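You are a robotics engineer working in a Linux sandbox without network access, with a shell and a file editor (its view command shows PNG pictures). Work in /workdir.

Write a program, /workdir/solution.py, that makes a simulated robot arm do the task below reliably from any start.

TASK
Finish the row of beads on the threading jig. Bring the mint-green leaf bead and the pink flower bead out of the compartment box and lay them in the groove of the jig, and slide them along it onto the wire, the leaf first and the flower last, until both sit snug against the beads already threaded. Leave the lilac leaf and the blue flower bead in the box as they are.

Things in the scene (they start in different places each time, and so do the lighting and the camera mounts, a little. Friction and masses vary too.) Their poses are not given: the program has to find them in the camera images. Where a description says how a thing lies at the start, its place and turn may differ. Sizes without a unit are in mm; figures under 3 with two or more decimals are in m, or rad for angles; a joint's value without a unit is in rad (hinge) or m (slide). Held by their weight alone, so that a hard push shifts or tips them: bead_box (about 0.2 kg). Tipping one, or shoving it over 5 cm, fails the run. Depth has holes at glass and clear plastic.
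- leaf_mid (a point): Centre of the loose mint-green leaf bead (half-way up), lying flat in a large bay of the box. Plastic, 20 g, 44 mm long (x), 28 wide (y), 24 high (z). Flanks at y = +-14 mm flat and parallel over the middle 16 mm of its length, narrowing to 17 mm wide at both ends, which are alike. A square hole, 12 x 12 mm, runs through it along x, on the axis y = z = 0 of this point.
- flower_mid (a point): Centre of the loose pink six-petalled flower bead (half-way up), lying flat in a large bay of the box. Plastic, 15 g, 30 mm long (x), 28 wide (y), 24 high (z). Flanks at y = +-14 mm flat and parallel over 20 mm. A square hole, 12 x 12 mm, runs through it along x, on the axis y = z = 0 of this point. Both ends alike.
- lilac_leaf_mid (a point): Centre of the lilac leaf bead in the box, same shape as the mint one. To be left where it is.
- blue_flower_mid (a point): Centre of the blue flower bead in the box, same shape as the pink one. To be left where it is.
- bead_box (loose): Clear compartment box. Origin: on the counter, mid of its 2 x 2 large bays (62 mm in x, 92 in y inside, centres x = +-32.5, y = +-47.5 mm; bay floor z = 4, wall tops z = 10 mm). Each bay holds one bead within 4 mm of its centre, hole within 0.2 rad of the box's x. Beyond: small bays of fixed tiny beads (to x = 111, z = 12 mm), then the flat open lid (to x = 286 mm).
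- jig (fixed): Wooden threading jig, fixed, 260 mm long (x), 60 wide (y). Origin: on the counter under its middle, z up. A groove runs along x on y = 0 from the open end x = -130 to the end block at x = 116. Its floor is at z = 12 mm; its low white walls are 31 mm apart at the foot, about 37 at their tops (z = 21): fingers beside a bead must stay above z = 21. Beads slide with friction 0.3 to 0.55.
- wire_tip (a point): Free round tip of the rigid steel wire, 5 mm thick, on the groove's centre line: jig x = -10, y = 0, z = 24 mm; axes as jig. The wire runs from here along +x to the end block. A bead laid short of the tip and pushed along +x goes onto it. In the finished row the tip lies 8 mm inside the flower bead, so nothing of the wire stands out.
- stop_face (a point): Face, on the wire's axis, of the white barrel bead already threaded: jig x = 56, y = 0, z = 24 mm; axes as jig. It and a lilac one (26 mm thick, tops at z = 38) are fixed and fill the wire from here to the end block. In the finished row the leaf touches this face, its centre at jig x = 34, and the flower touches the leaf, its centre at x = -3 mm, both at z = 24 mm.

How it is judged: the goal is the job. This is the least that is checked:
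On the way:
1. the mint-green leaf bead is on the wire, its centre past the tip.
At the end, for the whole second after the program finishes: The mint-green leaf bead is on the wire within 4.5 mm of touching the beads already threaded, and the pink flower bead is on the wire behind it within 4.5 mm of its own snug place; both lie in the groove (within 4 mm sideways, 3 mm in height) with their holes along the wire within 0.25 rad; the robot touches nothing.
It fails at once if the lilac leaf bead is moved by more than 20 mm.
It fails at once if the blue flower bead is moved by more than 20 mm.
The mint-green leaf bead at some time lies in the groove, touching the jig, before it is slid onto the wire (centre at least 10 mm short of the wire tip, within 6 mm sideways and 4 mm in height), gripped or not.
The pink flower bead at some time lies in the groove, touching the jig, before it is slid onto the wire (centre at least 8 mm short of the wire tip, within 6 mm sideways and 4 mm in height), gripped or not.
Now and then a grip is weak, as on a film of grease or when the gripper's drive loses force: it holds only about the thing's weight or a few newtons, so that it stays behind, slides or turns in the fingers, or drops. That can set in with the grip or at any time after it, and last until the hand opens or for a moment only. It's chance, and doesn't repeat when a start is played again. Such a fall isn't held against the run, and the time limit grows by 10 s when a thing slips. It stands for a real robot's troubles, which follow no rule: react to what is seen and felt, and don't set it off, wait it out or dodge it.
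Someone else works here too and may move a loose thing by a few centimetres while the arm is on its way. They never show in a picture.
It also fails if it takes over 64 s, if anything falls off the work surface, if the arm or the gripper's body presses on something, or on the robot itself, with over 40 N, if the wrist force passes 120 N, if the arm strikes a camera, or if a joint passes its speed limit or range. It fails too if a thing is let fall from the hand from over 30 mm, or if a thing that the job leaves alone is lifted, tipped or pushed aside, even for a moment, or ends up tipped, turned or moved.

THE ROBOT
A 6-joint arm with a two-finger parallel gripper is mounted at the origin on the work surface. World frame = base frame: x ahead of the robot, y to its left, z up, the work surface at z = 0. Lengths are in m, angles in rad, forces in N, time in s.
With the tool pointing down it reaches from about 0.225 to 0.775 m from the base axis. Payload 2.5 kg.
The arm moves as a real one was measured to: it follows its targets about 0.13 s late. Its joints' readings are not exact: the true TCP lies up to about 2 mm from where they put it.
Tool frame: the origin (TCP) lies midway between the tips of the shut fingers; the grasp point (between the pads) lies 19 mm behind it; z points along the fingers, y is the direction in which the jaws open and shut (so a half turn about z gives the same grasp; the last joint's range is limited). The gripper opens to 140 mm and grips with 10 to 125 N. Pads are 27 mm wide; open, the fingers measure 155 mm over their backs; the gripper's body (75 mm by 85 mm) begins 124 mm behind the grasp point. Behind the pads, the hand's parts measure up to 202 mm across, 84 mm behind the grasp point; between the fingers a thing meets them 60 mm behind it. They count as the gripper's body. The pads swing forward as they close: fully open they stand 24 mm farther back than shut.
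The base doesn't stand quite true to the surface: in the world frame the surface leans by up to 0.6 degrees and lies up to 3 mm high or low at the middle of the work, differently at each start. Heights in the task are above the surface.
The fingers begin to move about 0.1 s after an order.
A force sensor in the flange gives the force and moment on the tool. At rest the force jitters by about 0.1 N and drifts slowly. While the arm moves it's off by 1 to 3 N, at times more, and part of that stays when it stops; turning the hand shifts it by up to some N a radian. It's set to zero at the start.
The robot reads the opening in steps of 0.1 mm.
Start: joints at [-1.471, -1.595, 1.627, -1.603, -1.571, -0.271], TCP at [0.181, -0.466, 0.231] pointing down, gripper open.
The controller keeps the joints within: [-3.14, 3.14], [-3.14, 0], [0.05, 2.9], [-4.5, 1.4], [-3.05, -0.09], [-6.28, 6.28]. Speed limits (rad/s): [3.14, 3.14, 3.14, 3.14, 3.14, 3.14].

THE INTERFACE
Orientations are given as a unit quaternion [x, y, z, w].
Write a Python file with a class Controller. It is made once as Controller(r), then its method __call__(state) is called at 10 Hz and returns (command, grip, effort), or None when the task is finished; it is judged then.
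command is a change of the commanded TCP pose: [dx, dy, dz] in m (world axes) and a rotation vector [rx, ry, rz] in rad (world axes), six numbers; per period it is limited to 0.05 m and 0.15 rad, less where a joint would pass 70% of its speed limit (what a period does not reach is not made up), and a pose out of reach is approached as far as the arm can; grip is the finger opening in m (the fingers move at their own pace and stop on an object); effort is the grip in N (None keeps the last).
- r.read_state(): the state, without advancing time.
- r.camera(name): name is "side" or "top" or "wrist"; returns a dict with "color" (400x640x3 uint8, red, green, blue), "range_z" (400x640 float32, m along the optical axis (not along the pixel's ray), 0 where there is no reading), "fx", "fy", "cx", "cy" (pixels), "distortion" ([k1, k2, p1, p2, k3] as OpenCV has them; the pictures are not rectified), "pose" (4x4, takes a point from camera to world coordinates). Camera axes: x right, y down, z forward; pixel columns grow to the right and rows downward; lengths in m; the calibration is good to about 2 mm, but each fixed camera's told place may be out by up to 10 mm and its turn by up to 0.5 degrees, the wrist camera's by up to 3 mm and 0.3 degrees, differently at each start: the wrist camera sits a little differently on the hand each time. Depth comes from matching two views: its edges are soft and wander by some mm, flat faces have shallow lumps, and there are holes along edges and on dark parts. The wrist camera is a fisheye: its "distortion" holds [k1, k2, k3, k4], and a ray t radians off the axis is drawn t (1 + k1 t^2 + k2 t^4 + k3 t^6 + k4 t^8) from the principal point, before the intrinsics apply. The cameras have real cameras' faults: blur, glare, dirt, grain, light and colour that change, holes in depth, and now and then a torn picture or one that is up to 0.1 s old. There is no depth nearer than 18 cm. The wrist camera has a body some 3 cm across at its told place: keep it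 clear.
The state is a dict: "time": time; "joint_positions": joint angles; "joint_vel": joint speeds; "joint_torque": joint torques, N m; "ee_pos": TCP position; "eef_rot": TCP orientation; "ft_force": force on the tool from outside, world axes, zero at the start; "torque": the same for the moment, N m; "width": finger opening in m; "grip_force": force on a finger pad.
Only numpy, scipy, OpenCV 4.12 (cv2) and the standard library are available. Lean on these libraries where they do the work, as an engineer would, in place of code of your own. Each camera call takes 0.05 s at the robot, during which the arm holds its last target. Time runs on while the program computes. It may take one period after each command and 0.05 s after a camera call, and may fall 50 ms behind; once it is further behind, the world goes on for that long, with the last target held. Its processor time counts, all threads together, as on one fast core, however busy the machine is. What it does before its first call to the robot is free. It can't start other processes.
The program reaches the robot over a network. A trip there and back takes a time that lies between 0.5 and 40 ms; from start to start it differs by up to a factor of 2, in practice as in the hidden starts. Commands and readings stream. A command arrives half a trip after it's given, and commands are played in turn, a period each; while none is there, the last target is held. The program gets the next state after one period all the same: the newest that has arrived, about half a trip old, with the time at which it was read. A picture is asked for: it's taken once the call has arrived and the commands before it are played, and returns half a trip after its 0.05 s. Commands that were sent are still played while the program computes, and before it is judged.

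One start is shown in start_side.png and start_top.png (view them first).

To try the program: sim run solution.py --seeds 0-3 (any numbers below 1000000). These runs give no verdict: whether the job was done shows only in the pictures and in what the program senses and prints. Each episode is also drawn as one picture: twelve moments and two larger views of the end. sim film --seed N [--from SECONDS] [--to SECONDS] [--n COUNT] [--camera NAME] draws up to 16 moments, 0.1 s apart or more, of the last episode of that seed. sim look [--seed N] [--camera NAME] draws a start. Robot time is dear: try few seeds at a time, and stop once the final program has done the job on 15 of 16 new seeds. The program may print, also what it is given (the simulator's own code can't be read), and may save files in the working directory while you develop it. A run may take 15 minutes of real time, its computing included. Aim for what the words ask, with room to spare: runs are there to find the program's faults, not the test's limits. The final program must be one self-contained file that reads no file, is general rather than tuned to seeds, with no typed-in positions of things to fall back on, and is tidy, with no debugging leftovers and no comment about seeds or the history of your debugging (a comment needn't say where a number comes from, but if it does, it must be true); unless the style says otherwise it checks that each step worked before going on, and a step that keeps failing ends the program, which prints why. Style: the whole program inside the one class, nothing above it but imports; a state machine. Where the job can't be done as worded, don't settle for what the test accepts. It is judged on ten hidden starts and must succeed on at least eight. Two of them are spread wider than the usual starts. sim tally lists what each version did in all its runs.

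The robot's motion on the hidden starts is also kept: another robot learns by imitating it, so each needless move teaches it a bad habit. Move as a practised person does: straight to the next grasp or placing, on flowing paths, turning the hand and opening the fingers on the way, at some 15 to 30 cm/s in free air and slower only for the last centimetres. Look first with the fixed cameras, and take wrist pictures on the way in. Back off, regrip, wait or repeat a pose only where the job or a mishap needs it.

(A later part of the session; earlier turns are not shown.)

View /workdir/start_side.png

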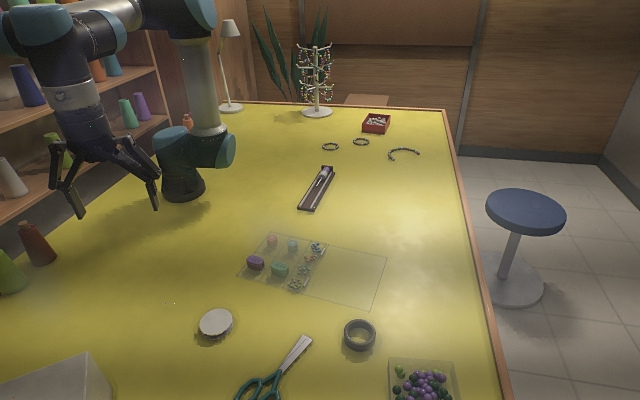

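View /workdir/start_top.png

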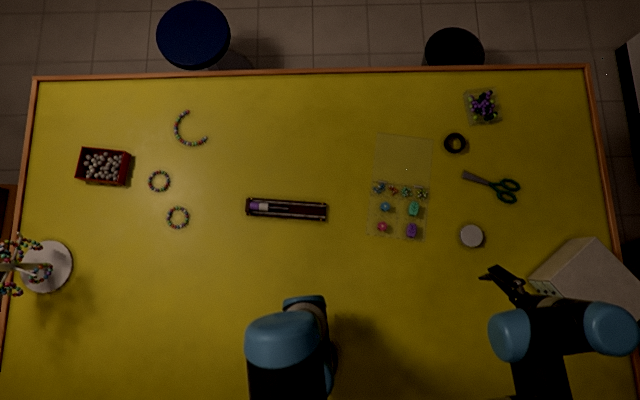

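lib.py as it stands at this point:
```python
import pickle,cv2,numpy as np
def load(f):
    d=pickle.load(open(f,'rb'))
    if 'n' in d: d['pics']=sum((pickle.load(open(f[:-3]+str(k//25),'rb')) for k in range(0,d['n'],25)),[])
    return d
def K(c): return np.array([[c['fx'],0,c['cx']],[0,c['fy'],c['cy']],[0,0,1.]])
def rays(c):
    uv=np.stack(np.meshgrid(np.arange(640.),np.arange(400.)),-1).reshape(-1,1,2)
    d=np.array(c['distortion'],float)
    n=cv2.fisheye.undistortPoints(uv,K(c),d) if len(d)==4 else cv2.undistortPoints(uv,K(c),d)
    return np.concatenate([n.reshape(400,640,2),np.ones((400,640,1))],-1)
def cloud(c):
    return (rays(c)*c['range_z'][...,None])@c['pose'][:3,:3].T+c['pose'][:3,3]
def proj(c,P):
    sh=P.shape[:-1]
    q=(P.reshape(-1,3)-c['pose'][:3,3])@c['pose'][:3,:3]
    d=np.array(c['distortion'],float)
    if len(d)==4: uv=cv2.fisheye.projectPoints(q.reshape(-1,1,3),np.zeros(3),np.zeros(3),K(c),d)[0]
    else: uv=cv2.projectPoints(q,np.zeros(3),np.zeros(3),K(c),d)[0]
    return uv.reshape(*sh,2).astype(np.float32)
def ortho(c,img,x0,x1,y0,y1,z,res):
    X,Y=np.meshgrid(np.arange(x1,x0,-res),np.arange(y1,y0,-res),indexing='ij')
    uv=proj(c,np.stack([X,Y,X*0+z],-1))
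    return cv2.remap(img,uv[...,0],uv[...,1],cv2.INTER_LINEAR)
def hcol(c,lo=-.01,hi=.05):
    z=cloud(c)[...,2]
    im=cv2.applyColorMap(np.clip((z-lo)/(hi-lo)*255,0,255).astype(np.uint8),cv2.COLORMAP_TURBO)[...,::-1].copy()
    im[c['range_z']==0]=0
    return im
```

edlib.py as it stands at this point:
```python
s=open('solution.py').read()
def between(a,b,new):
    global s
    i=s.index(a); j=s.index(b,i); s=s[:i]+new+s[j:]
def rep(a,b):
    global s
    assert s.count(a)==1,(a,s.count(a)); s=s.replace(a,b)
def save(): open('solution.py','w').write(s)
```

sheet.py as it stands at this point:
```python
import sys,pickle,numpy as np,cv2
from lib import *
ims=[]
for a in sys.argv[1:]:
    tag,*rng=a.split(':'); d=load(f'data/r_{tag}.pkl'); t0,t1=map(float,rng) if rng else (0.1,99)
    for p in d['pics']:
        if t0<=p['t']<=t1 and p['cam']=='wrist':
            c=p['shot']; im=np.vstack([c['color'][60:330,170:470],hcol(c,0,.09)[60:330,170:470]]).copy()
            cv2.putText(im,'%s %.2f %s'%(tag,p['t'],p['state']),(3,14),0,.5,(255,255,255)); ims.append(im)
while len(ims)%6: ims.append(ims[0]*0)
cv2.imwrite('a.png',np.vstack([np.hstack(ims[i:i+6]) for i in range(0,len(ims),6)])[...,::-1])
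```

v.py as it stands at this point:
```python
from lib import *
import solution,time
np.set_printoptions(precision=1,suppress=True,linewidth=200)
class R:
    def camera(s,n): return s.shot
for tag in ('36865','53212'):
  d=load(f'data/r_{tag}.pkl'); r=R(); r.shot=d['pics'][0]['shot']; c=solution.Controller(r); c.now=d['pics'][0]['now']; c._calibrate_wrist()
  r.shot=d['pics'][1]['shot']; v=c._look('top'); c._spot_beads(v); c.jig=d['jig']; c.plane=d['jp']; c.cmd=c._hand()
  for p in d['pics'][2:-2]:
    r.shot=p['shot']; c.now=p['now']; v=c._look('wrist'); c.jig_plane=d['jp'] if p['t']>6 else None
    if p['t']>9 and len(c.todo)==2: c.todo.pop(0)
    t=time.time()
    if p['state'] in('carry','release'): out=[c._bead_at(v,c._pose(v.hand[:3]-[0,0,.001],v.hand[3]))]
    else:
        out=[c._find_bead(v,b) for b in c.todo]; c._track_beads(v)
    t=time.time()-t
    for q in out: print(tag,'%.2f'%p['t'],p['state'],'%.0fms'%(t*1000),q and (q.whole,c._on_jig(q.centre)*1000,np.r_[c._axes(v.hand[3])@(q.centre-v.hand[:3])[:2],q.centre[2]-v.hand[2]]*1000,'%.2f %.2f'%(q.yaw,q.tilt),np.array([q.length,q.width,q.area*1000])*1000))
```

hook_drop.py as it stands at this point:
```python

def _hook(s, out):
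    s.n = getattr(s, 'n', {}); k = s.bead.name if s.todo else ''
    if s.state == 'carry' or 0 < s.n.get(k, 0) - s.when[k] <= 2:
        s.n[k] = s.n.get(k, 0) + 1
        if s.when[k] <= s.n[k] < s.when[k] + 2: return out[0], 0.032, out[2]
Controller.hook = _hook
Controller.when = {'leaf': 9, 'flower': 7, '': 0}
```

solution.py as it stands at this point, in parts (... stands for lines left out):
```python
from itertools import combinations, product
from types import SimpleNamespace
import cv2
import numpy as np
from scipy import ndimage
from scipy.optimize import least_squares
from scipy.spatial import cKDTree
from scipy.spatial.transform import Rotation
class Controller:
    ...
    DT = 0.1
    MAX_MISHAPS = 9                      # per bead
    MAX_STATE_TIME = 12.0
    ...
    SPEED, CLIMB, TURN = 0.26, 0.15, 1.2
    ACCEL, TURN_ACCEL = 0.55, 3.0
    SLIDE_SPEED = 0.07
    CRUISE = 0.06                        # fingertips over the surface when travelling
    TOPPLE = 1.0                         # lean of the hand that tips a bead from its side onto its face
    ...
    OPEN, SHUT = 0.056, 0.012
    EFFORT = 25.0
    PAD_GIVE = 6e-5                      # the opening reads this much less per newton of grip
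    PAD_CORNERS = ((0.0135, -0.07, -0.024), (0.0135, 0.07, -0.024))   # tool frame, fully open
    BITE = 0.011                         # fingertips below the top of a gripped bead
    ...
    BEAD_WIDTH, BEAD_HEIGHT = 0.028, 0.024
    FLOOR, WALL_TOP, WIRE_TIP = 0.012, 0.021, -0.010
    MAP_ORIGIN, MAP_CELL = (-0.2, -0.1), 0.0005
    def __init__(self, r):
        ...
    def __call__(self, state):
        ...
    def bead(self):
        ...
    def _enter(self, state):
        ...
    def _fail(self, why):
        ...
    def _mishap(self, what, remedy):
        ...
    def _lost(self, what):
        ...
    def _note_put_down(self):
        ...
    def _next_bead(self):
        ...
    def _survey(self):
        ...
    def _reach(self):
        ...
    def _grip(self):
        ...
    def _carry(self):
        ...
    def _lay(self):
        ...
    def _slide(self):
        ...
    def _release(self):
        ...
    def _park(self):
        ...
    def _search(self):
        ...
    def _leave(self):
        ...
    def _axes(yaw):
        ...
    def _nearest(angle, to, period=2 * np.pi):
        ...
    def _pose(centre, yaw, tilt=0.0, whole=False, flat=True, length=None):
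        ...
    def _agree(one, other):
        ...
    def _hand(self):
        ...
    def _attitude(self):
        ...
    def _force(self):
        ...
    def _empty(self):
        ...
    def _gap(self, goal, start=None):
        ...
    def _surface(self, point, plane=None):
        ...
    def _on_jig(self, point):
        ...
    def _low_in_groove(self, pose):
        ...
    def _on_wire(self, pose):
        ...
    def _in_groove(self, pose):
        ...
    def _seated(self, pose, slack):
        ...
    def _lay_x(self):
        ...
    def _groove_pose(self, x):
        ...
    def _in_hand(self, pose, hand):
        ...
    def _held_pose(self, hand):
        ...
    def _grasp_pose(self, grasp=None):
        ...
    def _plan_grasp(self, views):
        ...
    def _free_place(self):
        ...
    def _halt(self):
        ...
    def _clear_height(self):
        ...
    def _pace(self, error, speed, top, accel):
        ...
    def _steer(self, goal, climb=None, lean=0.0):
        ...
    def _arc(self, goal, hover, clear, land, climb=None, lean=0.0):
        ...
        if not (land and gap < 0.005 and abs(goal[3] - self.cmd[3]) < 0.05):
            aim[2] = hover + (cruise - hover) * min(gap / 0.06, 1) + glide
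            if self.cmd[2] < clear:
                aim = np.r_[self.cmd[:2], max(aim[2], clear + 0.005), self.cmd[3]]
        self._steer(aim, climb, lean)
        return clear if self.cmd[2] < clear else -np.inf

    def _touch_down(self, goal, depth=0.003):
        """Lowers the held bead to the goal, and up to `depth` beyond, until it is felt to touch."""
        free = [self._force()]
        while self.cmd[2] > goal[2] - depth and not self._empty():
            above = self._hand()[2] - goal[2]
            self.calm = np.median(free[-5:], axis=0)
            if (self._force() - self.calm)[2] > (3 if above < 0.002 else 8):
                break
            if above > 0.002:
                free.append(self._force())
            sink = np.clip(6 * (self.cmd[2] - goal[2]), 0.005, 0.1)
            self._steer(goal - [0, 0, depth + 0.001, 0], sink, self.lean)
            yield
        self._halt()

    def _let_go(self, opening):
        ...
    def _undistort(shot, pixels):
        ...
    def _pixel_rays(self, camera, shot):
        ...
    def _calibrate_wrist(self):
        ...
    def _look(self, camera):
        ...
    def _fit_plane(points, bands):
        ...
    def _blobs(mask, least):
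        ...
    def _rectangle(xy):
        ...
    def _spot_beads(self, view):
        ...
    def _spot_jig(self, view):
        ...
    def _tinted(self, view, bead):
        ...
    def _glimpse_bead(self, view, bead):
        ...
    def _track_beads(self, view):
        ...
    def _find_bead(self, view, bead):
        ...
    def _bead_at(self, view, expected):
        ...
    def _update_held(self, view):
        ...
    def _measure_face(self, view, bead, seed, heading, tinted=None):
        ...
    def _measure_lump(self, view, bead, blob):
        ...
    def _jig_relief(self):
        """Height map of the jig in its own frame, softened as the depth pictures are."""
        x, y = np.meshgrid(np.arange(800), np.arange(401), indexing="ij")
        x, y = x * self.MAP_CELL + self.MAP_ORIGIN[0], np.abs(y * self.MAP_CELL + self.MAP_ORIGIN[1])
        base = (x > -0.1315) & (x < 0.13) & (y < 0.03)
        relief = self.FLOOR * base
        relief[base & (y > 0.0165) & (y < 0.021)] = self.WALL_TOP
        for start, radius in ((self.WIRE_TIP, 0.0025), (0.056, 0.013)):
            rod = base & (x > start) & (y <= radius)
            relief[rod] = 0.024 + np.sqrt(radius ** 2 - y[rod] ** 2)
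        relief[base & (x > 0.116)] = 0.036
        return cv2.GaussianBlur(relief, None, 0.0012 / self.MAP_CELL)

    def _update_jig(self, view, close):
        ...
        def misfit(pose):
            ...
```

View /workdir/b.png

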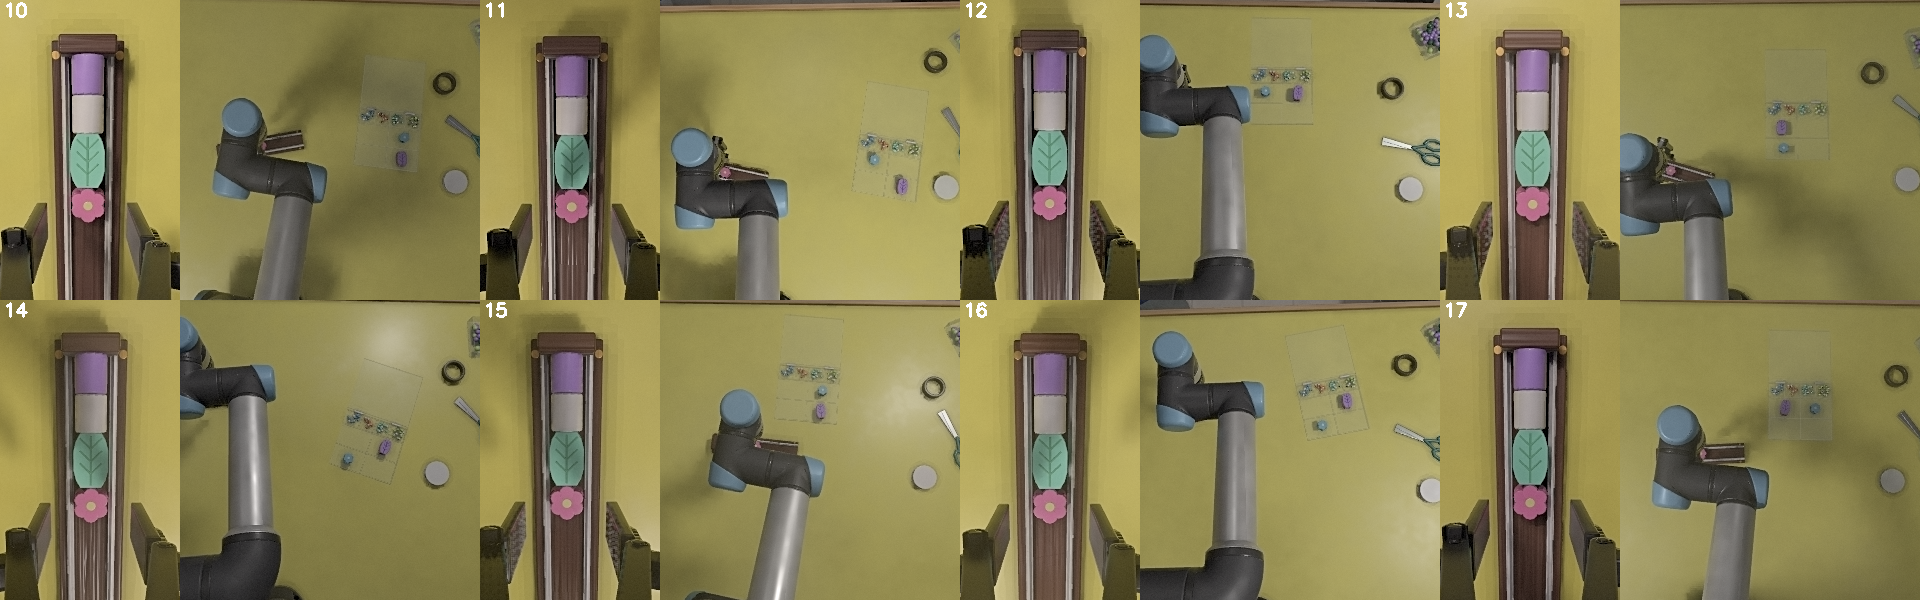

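```bash
cd /workdir; cat > v.py <<'E'
from lib import *
import sys
np.set_printoptions(precision=1,suppress=True,linewidth=200)
for tag in sys.argv[1:]:
    d=load(f'data/r_{tag}.pkl'); p=[q for q in d['pics'] if q['state']=='reach'][0]
    L=d['log']; lay=[ (L[i]['st']['ee_pos'][2]-d['jp']@[*L[i]['st']['ee_pos'][:2],1]-.012-L[i]['held']['below'])*1000 for i in range(1,len(L)) if L[i]['state']=='slide' and L[i-1]['state']=='lay']
    print(tag,'top->wrist',[(e[2]['centre']-b.pose.centre)[:2]*1000 for e,b in zip(p['ev'],p['snap']['todo']) if e[2]],'jig',(d['jig']-p['snap']['jig'])*1000,'touch',np.array(lay),'min grip',min(l['st']['grip_force'] for l in L if l['state'] in('carry','lay','slide')))
E
python3 v.py 59863 55452 50832 61183 54441 53513 51573 49415
cat > ed.py <<'E'
from edlib import *
rep('''        x, y = x * self.MAP_CELL + self.MAP_ORIGIN[0], np.abs(y * self.MAP_CELL + self.MAP_ORIGIN[1])
''','''        x, y = x * self.MAP_CELL + self.MAP_ORIGIN[0], np.abs(y * self.MAP_CELL + self.MAP_ORIGIN[1])
        x += 0.0014                      # the edges that face the open end show this much too early
''')
rep('def _touch_down(self, goal, depth=0.003)','def _touch_down(self, goal, depth=0.002)')
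save()
E
python3 ed.py; sed -i "s/'leaf': 9, 'flower': 7/'leaf': 99, 'flower': 7/" hook_drop.py; cat solution.py devtail.py hook_drop.py > dev.py; sim run dev.py --seeds 6-8
```

```text
59863 top->wrist [array([ 3.7, -4.4]), array([ 3.3, -3.9])] jig [9.4 1.6 4.8] touch [-2.5 -0.1] min grip 3.632220622947404
55452 top->wrist [array([ 9.2, -4.4]), array([10.9, -4.5])] jig [15.   2.3  7.3] touch [-0.4 -0.4] min grip 24.537296304042684
50832 top->wrist [array([ 1.3, -6.6]), array([ 1.6, -6.5])] jig [6.1 1.1 1. ] touch [-0.1 -0.2] min grip 24.47428266517818
61183 top->wrist [array([-5.1, -8.5]), array([-4.8, -8. ])] jig [ -3.6  -3.6 -12.7] touch [ 0.1 -0.1] min grip 24.680974564980716
54441 top->wrist [array([  3.1, -10.8]), array([  2. , -11.4])] jig [ 7.8 -7.8  7. ] touch [0.3 0.1] min grip 24.48079263791442
53513 top->wrist [array([ 4.3, -5.5]), array([ 4.1, -6.1])] jig [ 6.4 -2.2  6.8] touch [-2.4 -0. ] min grip 0.9480106690898538
51573 top->wrist [array([10. ,  6.6]), array([8.5, 7. ])] jig [13.8  9.  26.9] touch [0.1 0. ] min grip 24.619838921916614
49415 top->wrist [array([ 11.4, -12. ]), array([ 14.4, -12.4])] jig [ 15.4  -8.2 -25.7] touch [-0.2 -0.2] min grip 24.63737369631417
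seed 6: ran (34.1 s)
  peaks (forces smoothed over 0.04 s; joint_speed as a share of its limit): {'wrist_N': 8.06, 'joint_speed': 0.45}
  printed:
    12.1 s, flower: slipped out of the fingers.
       plan {'turn': 0.0, 'shift': 0.0, 'lift': 0.0, 'opening': 0.042}
    15.2 s, flower: lies on its side.
       plan {'turn': 0.0, 'shift': 0.0, 'lift': 0.0, 'opening': 0.04}
    22.6 s, flower: gripped across the wrong petals.
       plan {'turn': 0.0, 'shift': 0.0, 'lift': 0.0, 'opening': 0.04}
    26.0 s, flower: gripped across the wrong petals.
       plan {'turn': 0.0, 'shift': 0.0, 'lift': 0.0, 'opening': 0.04}
    Both beads are on the wire.
    tag 50091 eye [-2.2 -0.3  3.1]  reach@0.2 grip@2.6 carry@3.0 lay@4.9 slide@5.6 release@7.5 reach@7.7 grip@10.6 carry@11.0 search@12.1 reach@13.1 grip@14.9 park@15.2 reach@20.1 grip@22.1 reach@22.6 grip@25.5 reach@26.0 grip@28.0 carry@28.3 lay@29.8 slide@30.4 release@31.8 leave@31.9 done@32.6
seed 7: ran (28.08 s)
  peaks (forces smoothed over 0.04 s; joint_speed as a share of its limit): {'wrist_N': 17.52, 'joint_speed': 0.39}
  printed:
    13.1 s, flower: slipped out of the fingers.
       plan {'turn': -1.047, 'shift': 0.0, 'lift': 0.0, 'opening': 0.043}
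    16.7 s, flower: no room beside its flanks.
       plan {'turn': 0.0, 'shift': 0.0, 'lift': 0.0, 'opening': 0.04}
    Both beads are on the wire.
    tag 33250 eye [-0.8 -0.1  1.9]  reach@0.0 grip@2.6 carry@3.0 lay@5.5 slide@6.4 release@8.8 reach@9.0 grip@11.6 carry@12.0 search@13.1 reach@14.2 grip@16.4 park@16.7 reach@19.4 grip@21.5 carry@21.8 lay@23.0 slide@23.9 release@25.7 leave@25.9 done@26.6
seed 8: ran (32.41 s)
  peaks (forces smoothed over 0.04 s; joint_speed as a share of its limit): {'wrist_N': 10.52, 'joint_speed': 0.41}
  printed:
    12.2 s, flower: slipped out of the fingers.
       plan {'turn': 1.571, 'shift': 0.0, 'lift': 0.0, 'opening': 0.05}
    16.3 s, flower: no room beside its flanks.
       plan {'turn': 0.0, 'shift': 0.0, 'lift': 0.0, 'opening': 0.04}
    21.6 s, flower: gripped across the wrong petals.
       plan {'turn': 0.0, 'shift': 0.0, 'lift': 0.0, 'opening': 0.04}
    24.0 s, flower: gripped across the wrong petals.
       plan {'turn': 0.0, 'shift': 0.0, 'lift': 0.0, 'opening': 0.04}
    Both beads are on the wire.
    tag 56268 eye [-0.6 -0.5  1.5]  reach@0.2 grip@3.1 carry@3.5 lay@5.3 slide@6.0 release@7.9 reach@8.1 grip@10.7 carry@11.1 search@12.2 reach@13.2 grip@15.9 park@16.3 reach@18.8 grip@21.1 reach@21.6 grip@23.5 reach@24.0 grip@25.9 carry@26.2 lay@28.2 slide@28.9 release@30.1 leave@30.3 done@30.9
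seed 6 drawn, picture: /workdir/pics/film_25_6.png
seed 7 drawn, picture: /workdir/pics/film_25_7.png
seed 8 drawn, picture: /workdir/pics/film_25_8.png
3 run
```

View /workdir/pics/film_25_6.png

```bash
cd /workdir; sim tally; python3 an.py 50091 | tail -22|cut -c1-130; python3 an.py 56268 | tail -22 | cut -c1-130; python3 an.py 33250 5 8.9 | cut -c1-130;  python3 an.py 33250 22.8 26 | cut -c1-130; python3 sheet.py 50091:12:25 56268:12:16 33250:14:16
```

View /workdir/a.png

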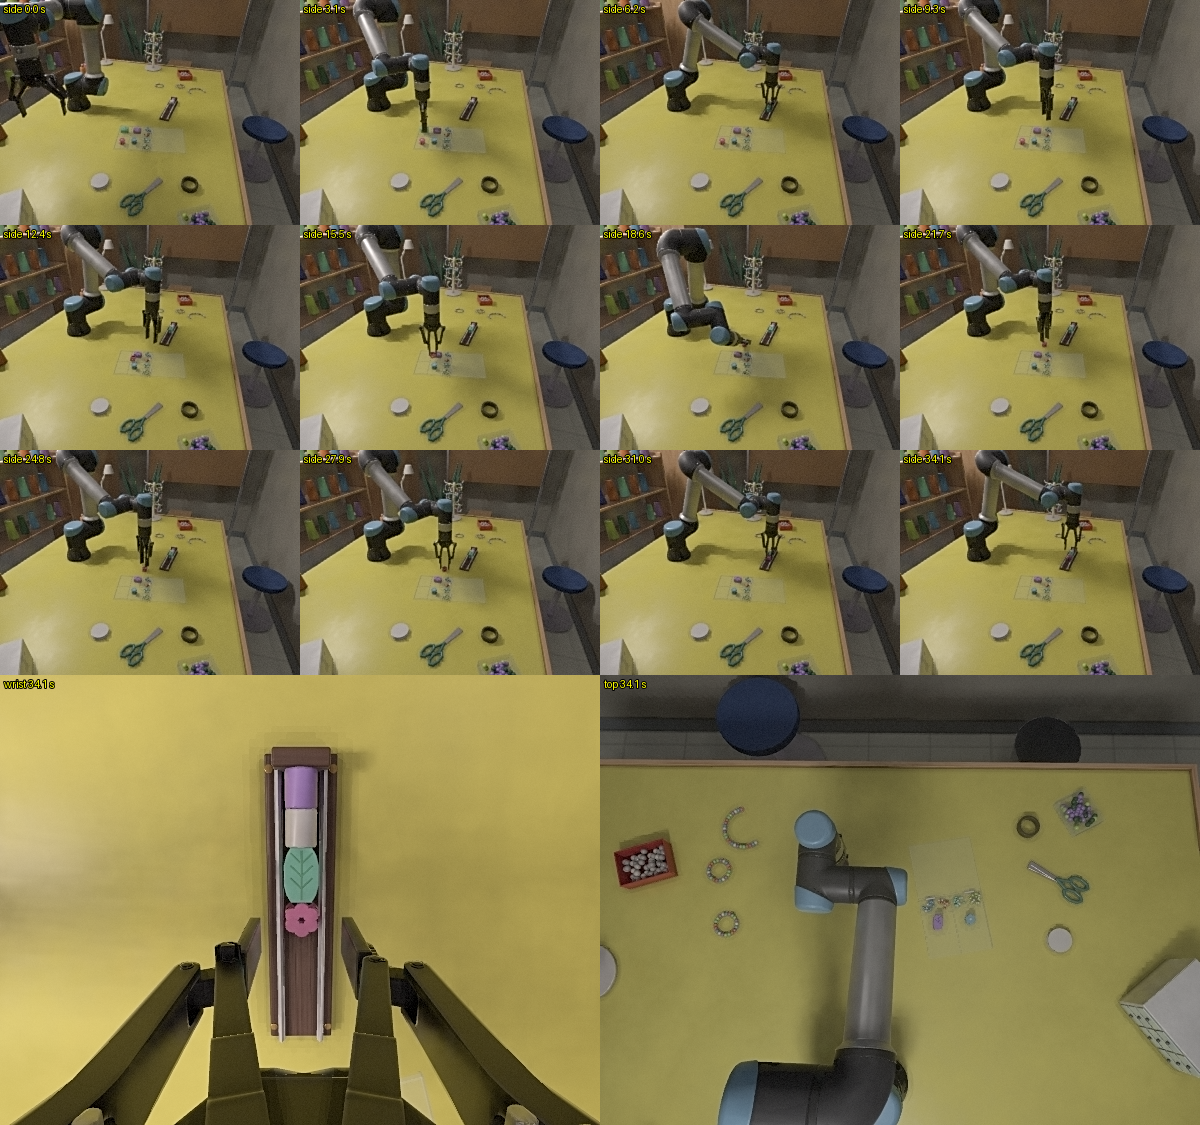

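```text
version 1, probe.py: 6 runs, on seeds 0-5; peak wrist force 0 N, highest fall 0 mm, largest shift of a thing to be left alone 0 mm
version 2, probe2.py: 2 runs, on seeds 3-4; peak wrist force 2 N, highest fall 0 mm, largest shift of a thing to be left alone 0 mm
version 3, dev.py: 2 runs, on seeds 0-1; peak wrist force 12 N, highest fall 0 mm, largest shift of a thing to be left alone 0 mm
version 4, dev.py: 3 runs, on seeds 6-8; peak wrist force 115 N, highest fall 33 mm, largest shift of a thing to be left alone 18 mm
version 5, dev.py: 1 runs, on seeds 1; peak wrist force 3 N, highest fall 0 mm, largest shift of a thing to be left alone 0 mm
version 6, dev.py: 8 runs, on seeds 10-17; peak wrist force 14 N, highest fall 0 mm, largest shift of a thing to be left alone 0 mm
version 7, dev.py: 3 runs, on seeds 6-8; peak wrist force 18 N, highest fall 25 mm, largest shift of a thing to be left alone 13 mm
The program as it stands hasn't run.
   1.52 wrist reach leaf [-322.5  168.9   15.8] W yaw 0.34 tilt 0.01 L 43.7 W 0.0 rel [ 51.5  89.5 -69.4] h 15.8
   1.52 wrist reach flower [-411.8  137.4   15.8] W yaw 0.30 tilt 0.01 L 28.8 W 0.0 rel [ 84.5   0.7 -69.5] h 15.7
   1.99 wrist reach leaf [-320.9  167.9   15.8] W yaw 0.31 tilt 0.00 L 44.2 W 0.0 rel [ 14.2  11.0 -36.7] h 15.8
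   1.99 wrist reach flower [-410.2  136.8   15.7] W yaw 0.30 tilt 0.02 L 29.9 W 0.0 rel [ 10.7 -83.5 -36.9] h 15.7
   4.27 wrist carry AT [-129.8   56.4   58.2] part yaw 1.20 tilt 0.01 L 44.7 W 0.0 rel [ 0.8  0.0 -1.3] h 58.2
   4.27 JIG [0.6 0.1] -0.000 False
   4.74 wrist carry AT [-57.8   8.9  52.2] part yaw 1.46 tilt 0.01 L 44.6 W 0.0 rel [ 0.8  0.1 -1.3] h 52.2
   4.74 JIG [0.0 0.0] 0.000 True
   7.72 wrist release AT [34.3 -0.0 23.9] W yaw 1.47 tilt 0.01 L 46.8 W 0.0 rel [ 0.2 -0.0 -1.2] h 23.8
   10.09 wrist reach flower [-411.1  136.6   15.7] W yaw 0.29 tilt 0.01 L 29.0 W 0.0 rel [ -6.5  -8.1 -32.9] h 15.8
   12.37 wrist search flower None
   12.74 wrist search flower None
   13.12 wrist search flower [-334.1  109.4   19.3] LUMP yaw 1.76 tilt 0.00 L 25.0 W 0.0 rel [-93.2  -9.8 -40.2] h 19.3
   13.89 wrist reach flower [-335.8  111.8   19.8] LUMP yaw 1.78 tilt 0.00 L 28.3 W 0.0 rel [-11.9   7.9 -32.1] h 19.8
   20.17 wrist reach flower [-177.8  106.8   11.7] W yaw 2.81 tilt 0.01 L 28.3 W 0.0 rel [ -7.0   0.7 -36.8] h 11.7
   20.34 wrist reach flower [-178.0  106.9   11.8] W yaw 2.83 tilt 0.01 L 27.9 W 0.0 rel [ -6.7   0.6 -32.1] h 11.7
   23.22 wrist reach flower [-177.3  108.2   11.8] W yaw 3.81 tilt 0.01 L 29.0 W 0.0 rel [  1.5  -0.2 -30.9] h 11.7
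   26.59 wrist reach flower [-175.7  106.1   11.8] W yaw 4.88 tilt 0.01 L 28.6 W 0.0 rel [  2.5  -0.5 -30.9] h 11.7
   29.57 wrist carry AT [-44.2   5.0  49.6] part yaw 1.47 tilt 0.01 L 28.4 W 0.0 rel [ 0.9  0.3 -1.3] h 49.6
   31.95 wrist release AT [-3.2 -0.1 23.7] W yaw 1.49 tilt 0.02 L 27.5 W 0.0 rel [-0.4 -0.1 -1.2] h 23.7
   2.01 wrist reach leaf [-256.3  -13.1   15.2] W yaw 0.10 tilt 0.01 L 43.9 W 0.0 rel [ 77.4  72.6 -76.8] h 15.9
   2.01 wrist reach flower [-363.7   30.9   15.7] W yaw 0.15 tilt 0.01 L 29.2 W 0.0 rel [ 28.9 -32.9 -76.2] h 15.8
   2.58 wrist reach leaf [-255.2  -13.3   15.5] W yaw 0.07 tilt 0.00 L 45.0 W 0.0 rel [  6.1   4.9 -31.8] h 15.9
   2.58 wrist reach flower None
   4.56 wrist carry AT [-127.5   -2.9   57.6] part yaw 0.89 tilt 0.01 L 43.6 W 0.0 rel [ 1.0 -0.1 -1.2] h 57.7
   4.56 JIG [ 0.5 -0.2] -0.001 False
   5.04 wrist carry AT [-60.9  -0.5  52.0] part yaw 1.35 tilt 0.01 L 45.2 W 0.0 rel [ 1.1 -0.1 -1.2] h 52.0
   5.04 JIG [0.0 0.0] 0.000 True
   8.12 wrist release AT [34.5 -0.0 24.1] W yaw 1.50 tilt 0.01 L 45.9 W 0.0 rel [ 0.5 -0.0 -1.1] h 23.9
   10.19 wrist reach flower [-363.5   30.6   15.7] W yaw 0.16 tilt 0.02 L 29.9 W 0.0 rel [ -4.3 -13.6 -35.0] h 15.9
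   12.47 wrist search flower None
   12.85 wrist search flower None
   13.23 wrist search flower [-278.0   27.1   20.0] W yaw 0.97 tilt 0.29 L 30.8 W 0.0 rel [-86.5 -25.1 -38.9] h 20.0
   13.81 wrist reach flower [-278.9   26.6   20.0] W yaw 0.99 tilt 0.28 L 30.8 W 0.0 rel [-12.4  -5.2 -31.8] h 20.2
   18.88 wrist reach flower [-87.1 113.1  12.5] W yaw 1.04 tilt 0.01 L 29.1 W 0.0 rel [ 0.2 -1.7 -6.1] h 11.8
   19.07 wrist reach flower [-87.1 113.0  12.4] W yaw 1.05 tilt 0.01 L 27.9 W 0.0 rel [  0.1  -1.8 -13.7] h 11.8
   22.24 wrist reach flower [-85.7 111.8  12.4] W yaw 2.09 tilt 0.01 L 28.2 W 0.0 rel [  1.7  -0.6 -30.8] h 11.8
   24.62 wrist reach flower [-84.8 112.1  12.4] W yaw 3.15 tilt 0.01 L 28.3 W 0.0 rel [  1.0  -0.4 -30.8] h 11.8
   27.79 wrist carry AT [-43.8  14.1  51.0] part yaw 1.85 tilt 0.01 L 28.4 W 0.0 rel [ 0.9  0.1 -1.1] h 51.0
   30.27 wrist release AT [-3.3 -0.2 24.0] W yaw 1.48 tilt 0.01 L 28.1 W 0.0 rel [ 0.2 -0.1 -1.0] h 23.9
5.07 carry   cmd [-58.4   2.7  51.7] 1.59 ee [-85.6   8.7  57.9] F [ 0.8  4.4 -0.5] w 27.6 g 7 cpu 0
5.17 carry   cmd [-50.0   0.8  49.3] 1.68 ee [-73.9   6.1  55.3] F [-1.7  3.6 -1.7] w 27.6 g 7 cpu 1
5.27 carry   cmd [-46.9  -0.0  47.8] 1.74 ee [-63.1   3.7  52.8] F [-0.4  2.8  0.9] w 27.6 g 7 cpu 63
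   5.27 wrist carry AT [-59.6   3.0  51.0] part yaw 1.57 tilt 0.00 L 44.0 W 0.0 rel [ 0.9  0.0 -1.2] h 51.0
   5.27 JIG [0.0 0.0] 0.000 True
5.44 carry   cmd [-46.9  -0.0  39.2] 1.77 ee [-51.1   1.0  49.6] F [-0.5  3.4 -0.2] w 27.6 g 7 cpu 0
5.54 lay     cmd [-46.9  -0.0  30.8] 1.77 ee [-48.4   0.2  47.9] F [-0.0  3.8  0.6] w 27.6 g 7 cpu 0
5.64 lay     cmd [-46.9  -0.0  27.4] 1.77 ee [-47.3  -0.1  42.1] F [-0.9  3.0 -0.3] w 27.6 g 7 cpu 0
5.74 lay     cmd [-46.9  -0.0  26.1] 1.77 ee [-47.0   0.0  34.4] F [-0.8  3.9 -0.2] w 27.6 g 7 cpu 0
5.84 lay     cmd [-46.9  -0.0  25.5] 1.77 ee [-46.9   0.1  29.4] F [-1.0  4.0  0.1] w 27.6 g 7 cpu 0
5.94 lay     cmd [-46.9  -0.0  25.0] 1.77 ee [-46.9   0.1  26.9] F [-0.7  4.1 -0.6] w 27.6 g 7 cpu 0
6.04 lay     cmd [-46.9  -0.0  24.5] 1.77 ee [-46.9   0.0  25.8] F [-0.8  3.4  0.3] w 27.6 g 7 cpu 0
6.14 lay     cmd [-46.9  -0.0  24.0] 1.77 ee [-46.9   0.0  25.2] F [-0.7  4.1  0.2] w 27.6 g 7 cpu 0
6.24 lay     cmd [-46.9  -0.0  23.5] 1.77 ee [-46.9  -0.0  24.7] F [-0.6  4.0  1.2] w 27.6 g 7 cpu 0
6.34 lay     cmd [-46.9  -0.0  23.0] 1.77 ee [-47.0  -0.0  24.3] F [-0.4  4.0  1.4] w 27.6 g 7 cpu 0
6.44 slide   cmd [-43.4   0.0  24.2] 1.77 ee [-47.0  -0.0  23.8] F [-0.4  4.1  1.4] w 27.6 g 7 cpu 0
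6.54 slide   cmd [-36.4  -0.0  24.1] 1.77 ee [-46.7  -0.0  23.4] F [-1.3  3.4  0.7] w 27.6 g 7 cpu 0
6.64 slide   cmd [-29.4  -0.0  24.1] 1.77 ee [-44.3   0.0  23.8] F [-1.8  2.4  1.0] w 27.6 g 7 cpu 0
6.74 slide   cmd [-22.4  -0.0  24.1] 1.77 ee [-38.9  -0.1  24.1] F [-1.9  4.6 -0.2] w 27.6 g 7 cpu 0
6.84 slide   cmd [-15.4  -0.0  24.1] 1.77 ee [-32.2  -0.0  24.1] F [-1.5  3.4 -0.4] w 27.6 g 7 cpu 0
6.94 slide   cmd [-8.4 -0.0 24.0] 1.77 ee [-25.3  -0.0  24.1] F [-2.0  4.4  0.3] w 27.6 g 7 cpu 0
7.04 slide   cmd [-1.4 -0.0 24.0] 1.77 ee [-18.3  -0.0  24.0] F [-0.4  4.0  0.2] w 27.6 g 7 cpu 1
7.14 slide   cmd [ 5.6 -0.0 24.0] 1.77 ee [-11.3  -0.0  24.0] F [-1.1  3.8  0.2] w 27.6 g 7 cpu 0
7.24 slide   cmd [12.6 -0.0 24.0] 1.77 ee [-4.3 -0.0 24.0] F [-1.0  3.6  0.5] w 27.6 g 7 cpu 0
7.34 slide   cmd [19.6 -0.0 23.9] 1.77 ee [ 2.7 -0.0 24.0] F [-1.0  3.2  0.1] w 27.6 g 7 cpu 0
7.44 slide   cmd [26.3 -0.0 23.9] 1.77 ee [ 9.7 -0.0 23.9] F [-1.0  3.5 -0.6] w 27.6 g 7 cpu 0
7.54 slide   cmd [29.7 -0.0 23.8] 1.77 ee [16.7 -0.0 23.9] F [-1.2  4.2  0.2] w 27.6 g 7 cpu 0
7.64 slide   cmd [31.4 -0.0 23.8] 1.77 ee [23.3 -0.0 23.9] F [-0.5  2.4 -0.4] w 27.6 g 7 cpu 0
7.74 slide   cmd [32.2 -0.0 23.8] 1.77 ee [27.9 -0.0 23.9] F [-0.5  3.3 -0.7] w 27.6 g 7 cpu 0
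7.84 slide   cmd [32.8 -0.0 23.7] 1.77 ee [30.4  0.0 23.8] F [-1.1  3.4 -0.6] w 27.6 g 7 cpu 0
7.94 slide   cmd [33.4 -0.0 23.7] 1.77 ee [31.7  0.0 23.8] F [-0.9  3.5 -0.1] w 27.6 g 7 cpu 0
8.04 slide   cmd [34.0 -0.0 23.7] 1.77 ee [32.5  0.0 23.7] F [-1.4  3.3  0.2] w 27.6 g 7 cpu 0
8.14 slide   cmd [34.6 -0.0 23.6] 1.77 ee [33.1 -0.0 23.7] F [-1.3  3.6  0.5] w 27.6 g 7 cpu 1
8.24 slide   cmd [35.2 -0.0 23.6] 1.77 ee [33.7 -0.0 23.7] F [-1.9  3.9  0.1] w 27.6 g 7 cpu 0
8.34 slide   cmd [35.8 -0.0 23.6] 1.77 ee [34.3 -0.1 23.7] F [-1.7  3.4  0.6] w 27.6 g 7 cpu 0
8.44 slide   cmd [36.4 -0.0 23.6] 1.77 ee [34.9 -0.1 23.7] F [-1.9  3.1  0.3] w 27.6 g 7 cpu 0
8.54 slide   cmd [37.0 -0.0 23.5] 1.77 ee [35.5 -0.0 23.6] F [-2.1  3.5  0.2] w 27.6 g 7 cpu 0
8.64 slide   cmd [37.6 -0.0 23.5] 1.77 ee [36.1 -0.1 23.6] F [-2.0  3.3 -0.2] w 27.6 g 7 cpu 0
8.74 slide   cmd [38.2 -0.0 23.5] 1.77 ee [36.7 -0.0 23.6] F [-2.1  3.2 -0.4] w 27.6 g 7 cpu 0
8.84 release cmd [37.3 -0.0 23.5] 1.77 ee [37.3 -0.0 23.5] F [-2.1  3.4 -0.1] w 27.6 g 7 cpu 0
22.87 carry   cmd [-41.6   0.0  38.6] 1.77 ee [-43.9   8.4  51.8] F [0.9 2.8 0.4] w 27.6 g 7 cpu 29
   22.87 wrist carry AT [-40.2   6.5  49.7] part yaw 1.77 tilt 0.03 L 28.2 W 0.0 rel [ 2.6  0.0 -1.3] h 49.6
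23.04 lay     cmd [-41.6   0.0  30.7] 1.77 ee [-39.6   0.7  47.7] F [-0.6  3.4  0.6] w 27.6 g 7 cpu 0
23.14 lay     cmd [-41.6   0.0  27.5] 1.77 ee [-40.7   0.0  41.7] F [-0.5  3.9  0.5] w 27.6 g 7 cpu 1
23.24 lay     cmd [-41.6   0.0  26.2] 1.77 ee [-41.4   0.1  34.1] F [-0.4  3.6  0.1] w 27.6 g 7 cpu 0
23.34 lay     cmd [-41.6   0.0  25.7] 1.77 ee [-41.6   0.0  29.4] F [-0.8  3.4 -1.0] w 27.6 g 7 cpu 0
23.44 lay     cmd [-41.6   0.0  25.2] 1.77 ee [-41.6   0.1  27.0] F [-0.8  4.2 -0.5] w 27.6 g 7 cpu 0
23.54 lay     cmd [-41.6   0.0  24.7] 1.77 ee [-41.6   0.0  26.0] F [-0.3  4.6 -0.4] w 27.6 g 7 cpu 0
23.64 lay     cmd [-41.6   0.0  24.2] 1.77 ee [-41.6   0.0  25.4] F [-0.4  3.9 -0.3] w 27.6 g 7 cpu 0
23.74 lay     cmd [-41.6   0.0  23.7] 1.77 ee [-41.6  -0.0  24.9] F [-0.7  3.5  0.5] w 27.6 g 7 cpu 1
23.84 lay     cmd [-41.6   0.0  23.2] 1.77 ee [-41.6  -0.0  24.4] F [-0.9  3.9  0.5] w 27.6 g 7 cpu 0
23.94 slide   cmd [-38.1   0.0  24.3] 1.77 ee [-41.6  -0.0  23.9] F [-0.7  3.7  0.3] w 27.6 g 7 cpu 0
24.04 slide   cmd [-31.1   0.0  24.3] 1.77 ee [-41.4  -0.0  23.5] F [-1.5  4.0 -0.0] w 27.6 g 7 cpu 1
24.14 slide   cmd [-24.1  -0.0  24.2] 1.77 ee [-39.0   0.0  23.9] F [-2.0  3.8 -0.3] w 27.6 g 7 cpu 0
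24.24 slide   cmd [-17.1  -0.0  24.2] 1.77 ee [-33.6  -0.0  24.2] F [-1.6  3.8  0.5] w 27.6 g 7 cpu 0
24.34 slide   cmd [-11.4  -0.0  24.2] 1.77 ee [-26.9  -0.0  24.2] F [-1.6  3.7  0.5] w 27.6 g 7 cpu 0
24.44 slide   cmd [-8.5 -0.0 24.1] 1.77 ee [-20.1  -0.0  24.2] F [-1.4  4.3  0.6] w 27.6 g 7 cpu 0
24.54 slide   cmd [-7.1 -0.0 24.1] 1.77 ee [-14.0  -0.0  24.2] F [-1.2  3.8 -0.0] w 27.6 g 7 cpu 0
24.64 slide   cmd [-6.3 -0.0 24.1] 1.77 ee [-10.0   0.0  24.1] F [-0.6  4.2  0.3] w 27.6 g 7 cpu 0
24.74 slide   cmd [-5.7 -0.0 24.0] 1.77 ee [-7.9 -0.0 24.1] F [-1.2  3.7  0.3] w 27.6 g 7 cpu 0
24.84 slide   cmd [-5.1 -0.0 24.0] 1.77 ee [-6.7  0.0 24.1] F [-1.1  3.7 -0.1] w 27.6 g 7 cpu 0
24.94 slide   cmd [-4.5 -0.0 24.0] 1.77 ee [-6.0  0.0 24.0] F [-1.1  2.8 -0.1] w 27.6 g 7 cpu 0
25.04 slide   cmd [-3.9 -0.0 23.9] 1.77 ee [-5.4  0.0 24.0] F [-1.5  3.6  0.2] w 27.6 g 7 cpu 1
25.14 slide   cmd [-3.3  0.0 23.9] 1.77 ee [-4.8  0.0 23.9] F [-1.4  3.8  0.4] w 27.6 g 7 cpu 0
25.24 slide   cmd [-2.7  0.0 23.9] 1.77 ee [-4.2  0.0 23.9] F [-1.6  3.4  0.5] w 27.6 g 7 cpu 0
25.34 slide   cmd [-2.1  0.0 23.8] 1.77 ee [-3.7  0.0 23.9] F [-1.6  3.1  0.7] w 27.6 g 7 cpu 1
25.44 slide   cmd [-1.5  0.0 23.8] 1.77 ee [-3.1  0.0 23.9] F [-1.6  3.4  0.6] w 27.6 g 7 cpu 0
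25.54 slide   cmd [-0.9  0.0 23.8] 1.77 ee [-2.5  0.0 23.8] F [-2.0  4.0  1.3] w 27.6 g 7 cpu 0
25.64 slide   cmd [-0.3  0.0 23.8] 1.77 ee [-1.9 -0.0 23.8] F [-1.9  3.8  0.7] w 27.6 g 7 cpu 0
25.74 release cmd [-1.3  0.0 23.8] 1.77 ee [-1.3 -0.0 23.8] F [-1.9  3.8  0.8] w 27.6 g 7 cpu 0
25.84 release cmd [-1.3  0.0 23.8] 1.77 ee [-0.8 -0.1 23.9] F [-2.2  4.3  2.2] w 26.2 g 29 cpu 0
25.94 leave   cmd [-1.3  0.0 30.9] 1.77 ee [-1.0 -0.0 23.8] F [-0.9  3.9  0.4] w 42.5 g 0 cpu 33
   25.94 wrist release AT [-2.2 -0.5 24.0] W yaw 1.80 tilt 0.02 L 27.5 W 0.0 rel [-1.2 -0.5  0.2] h 23.8
```

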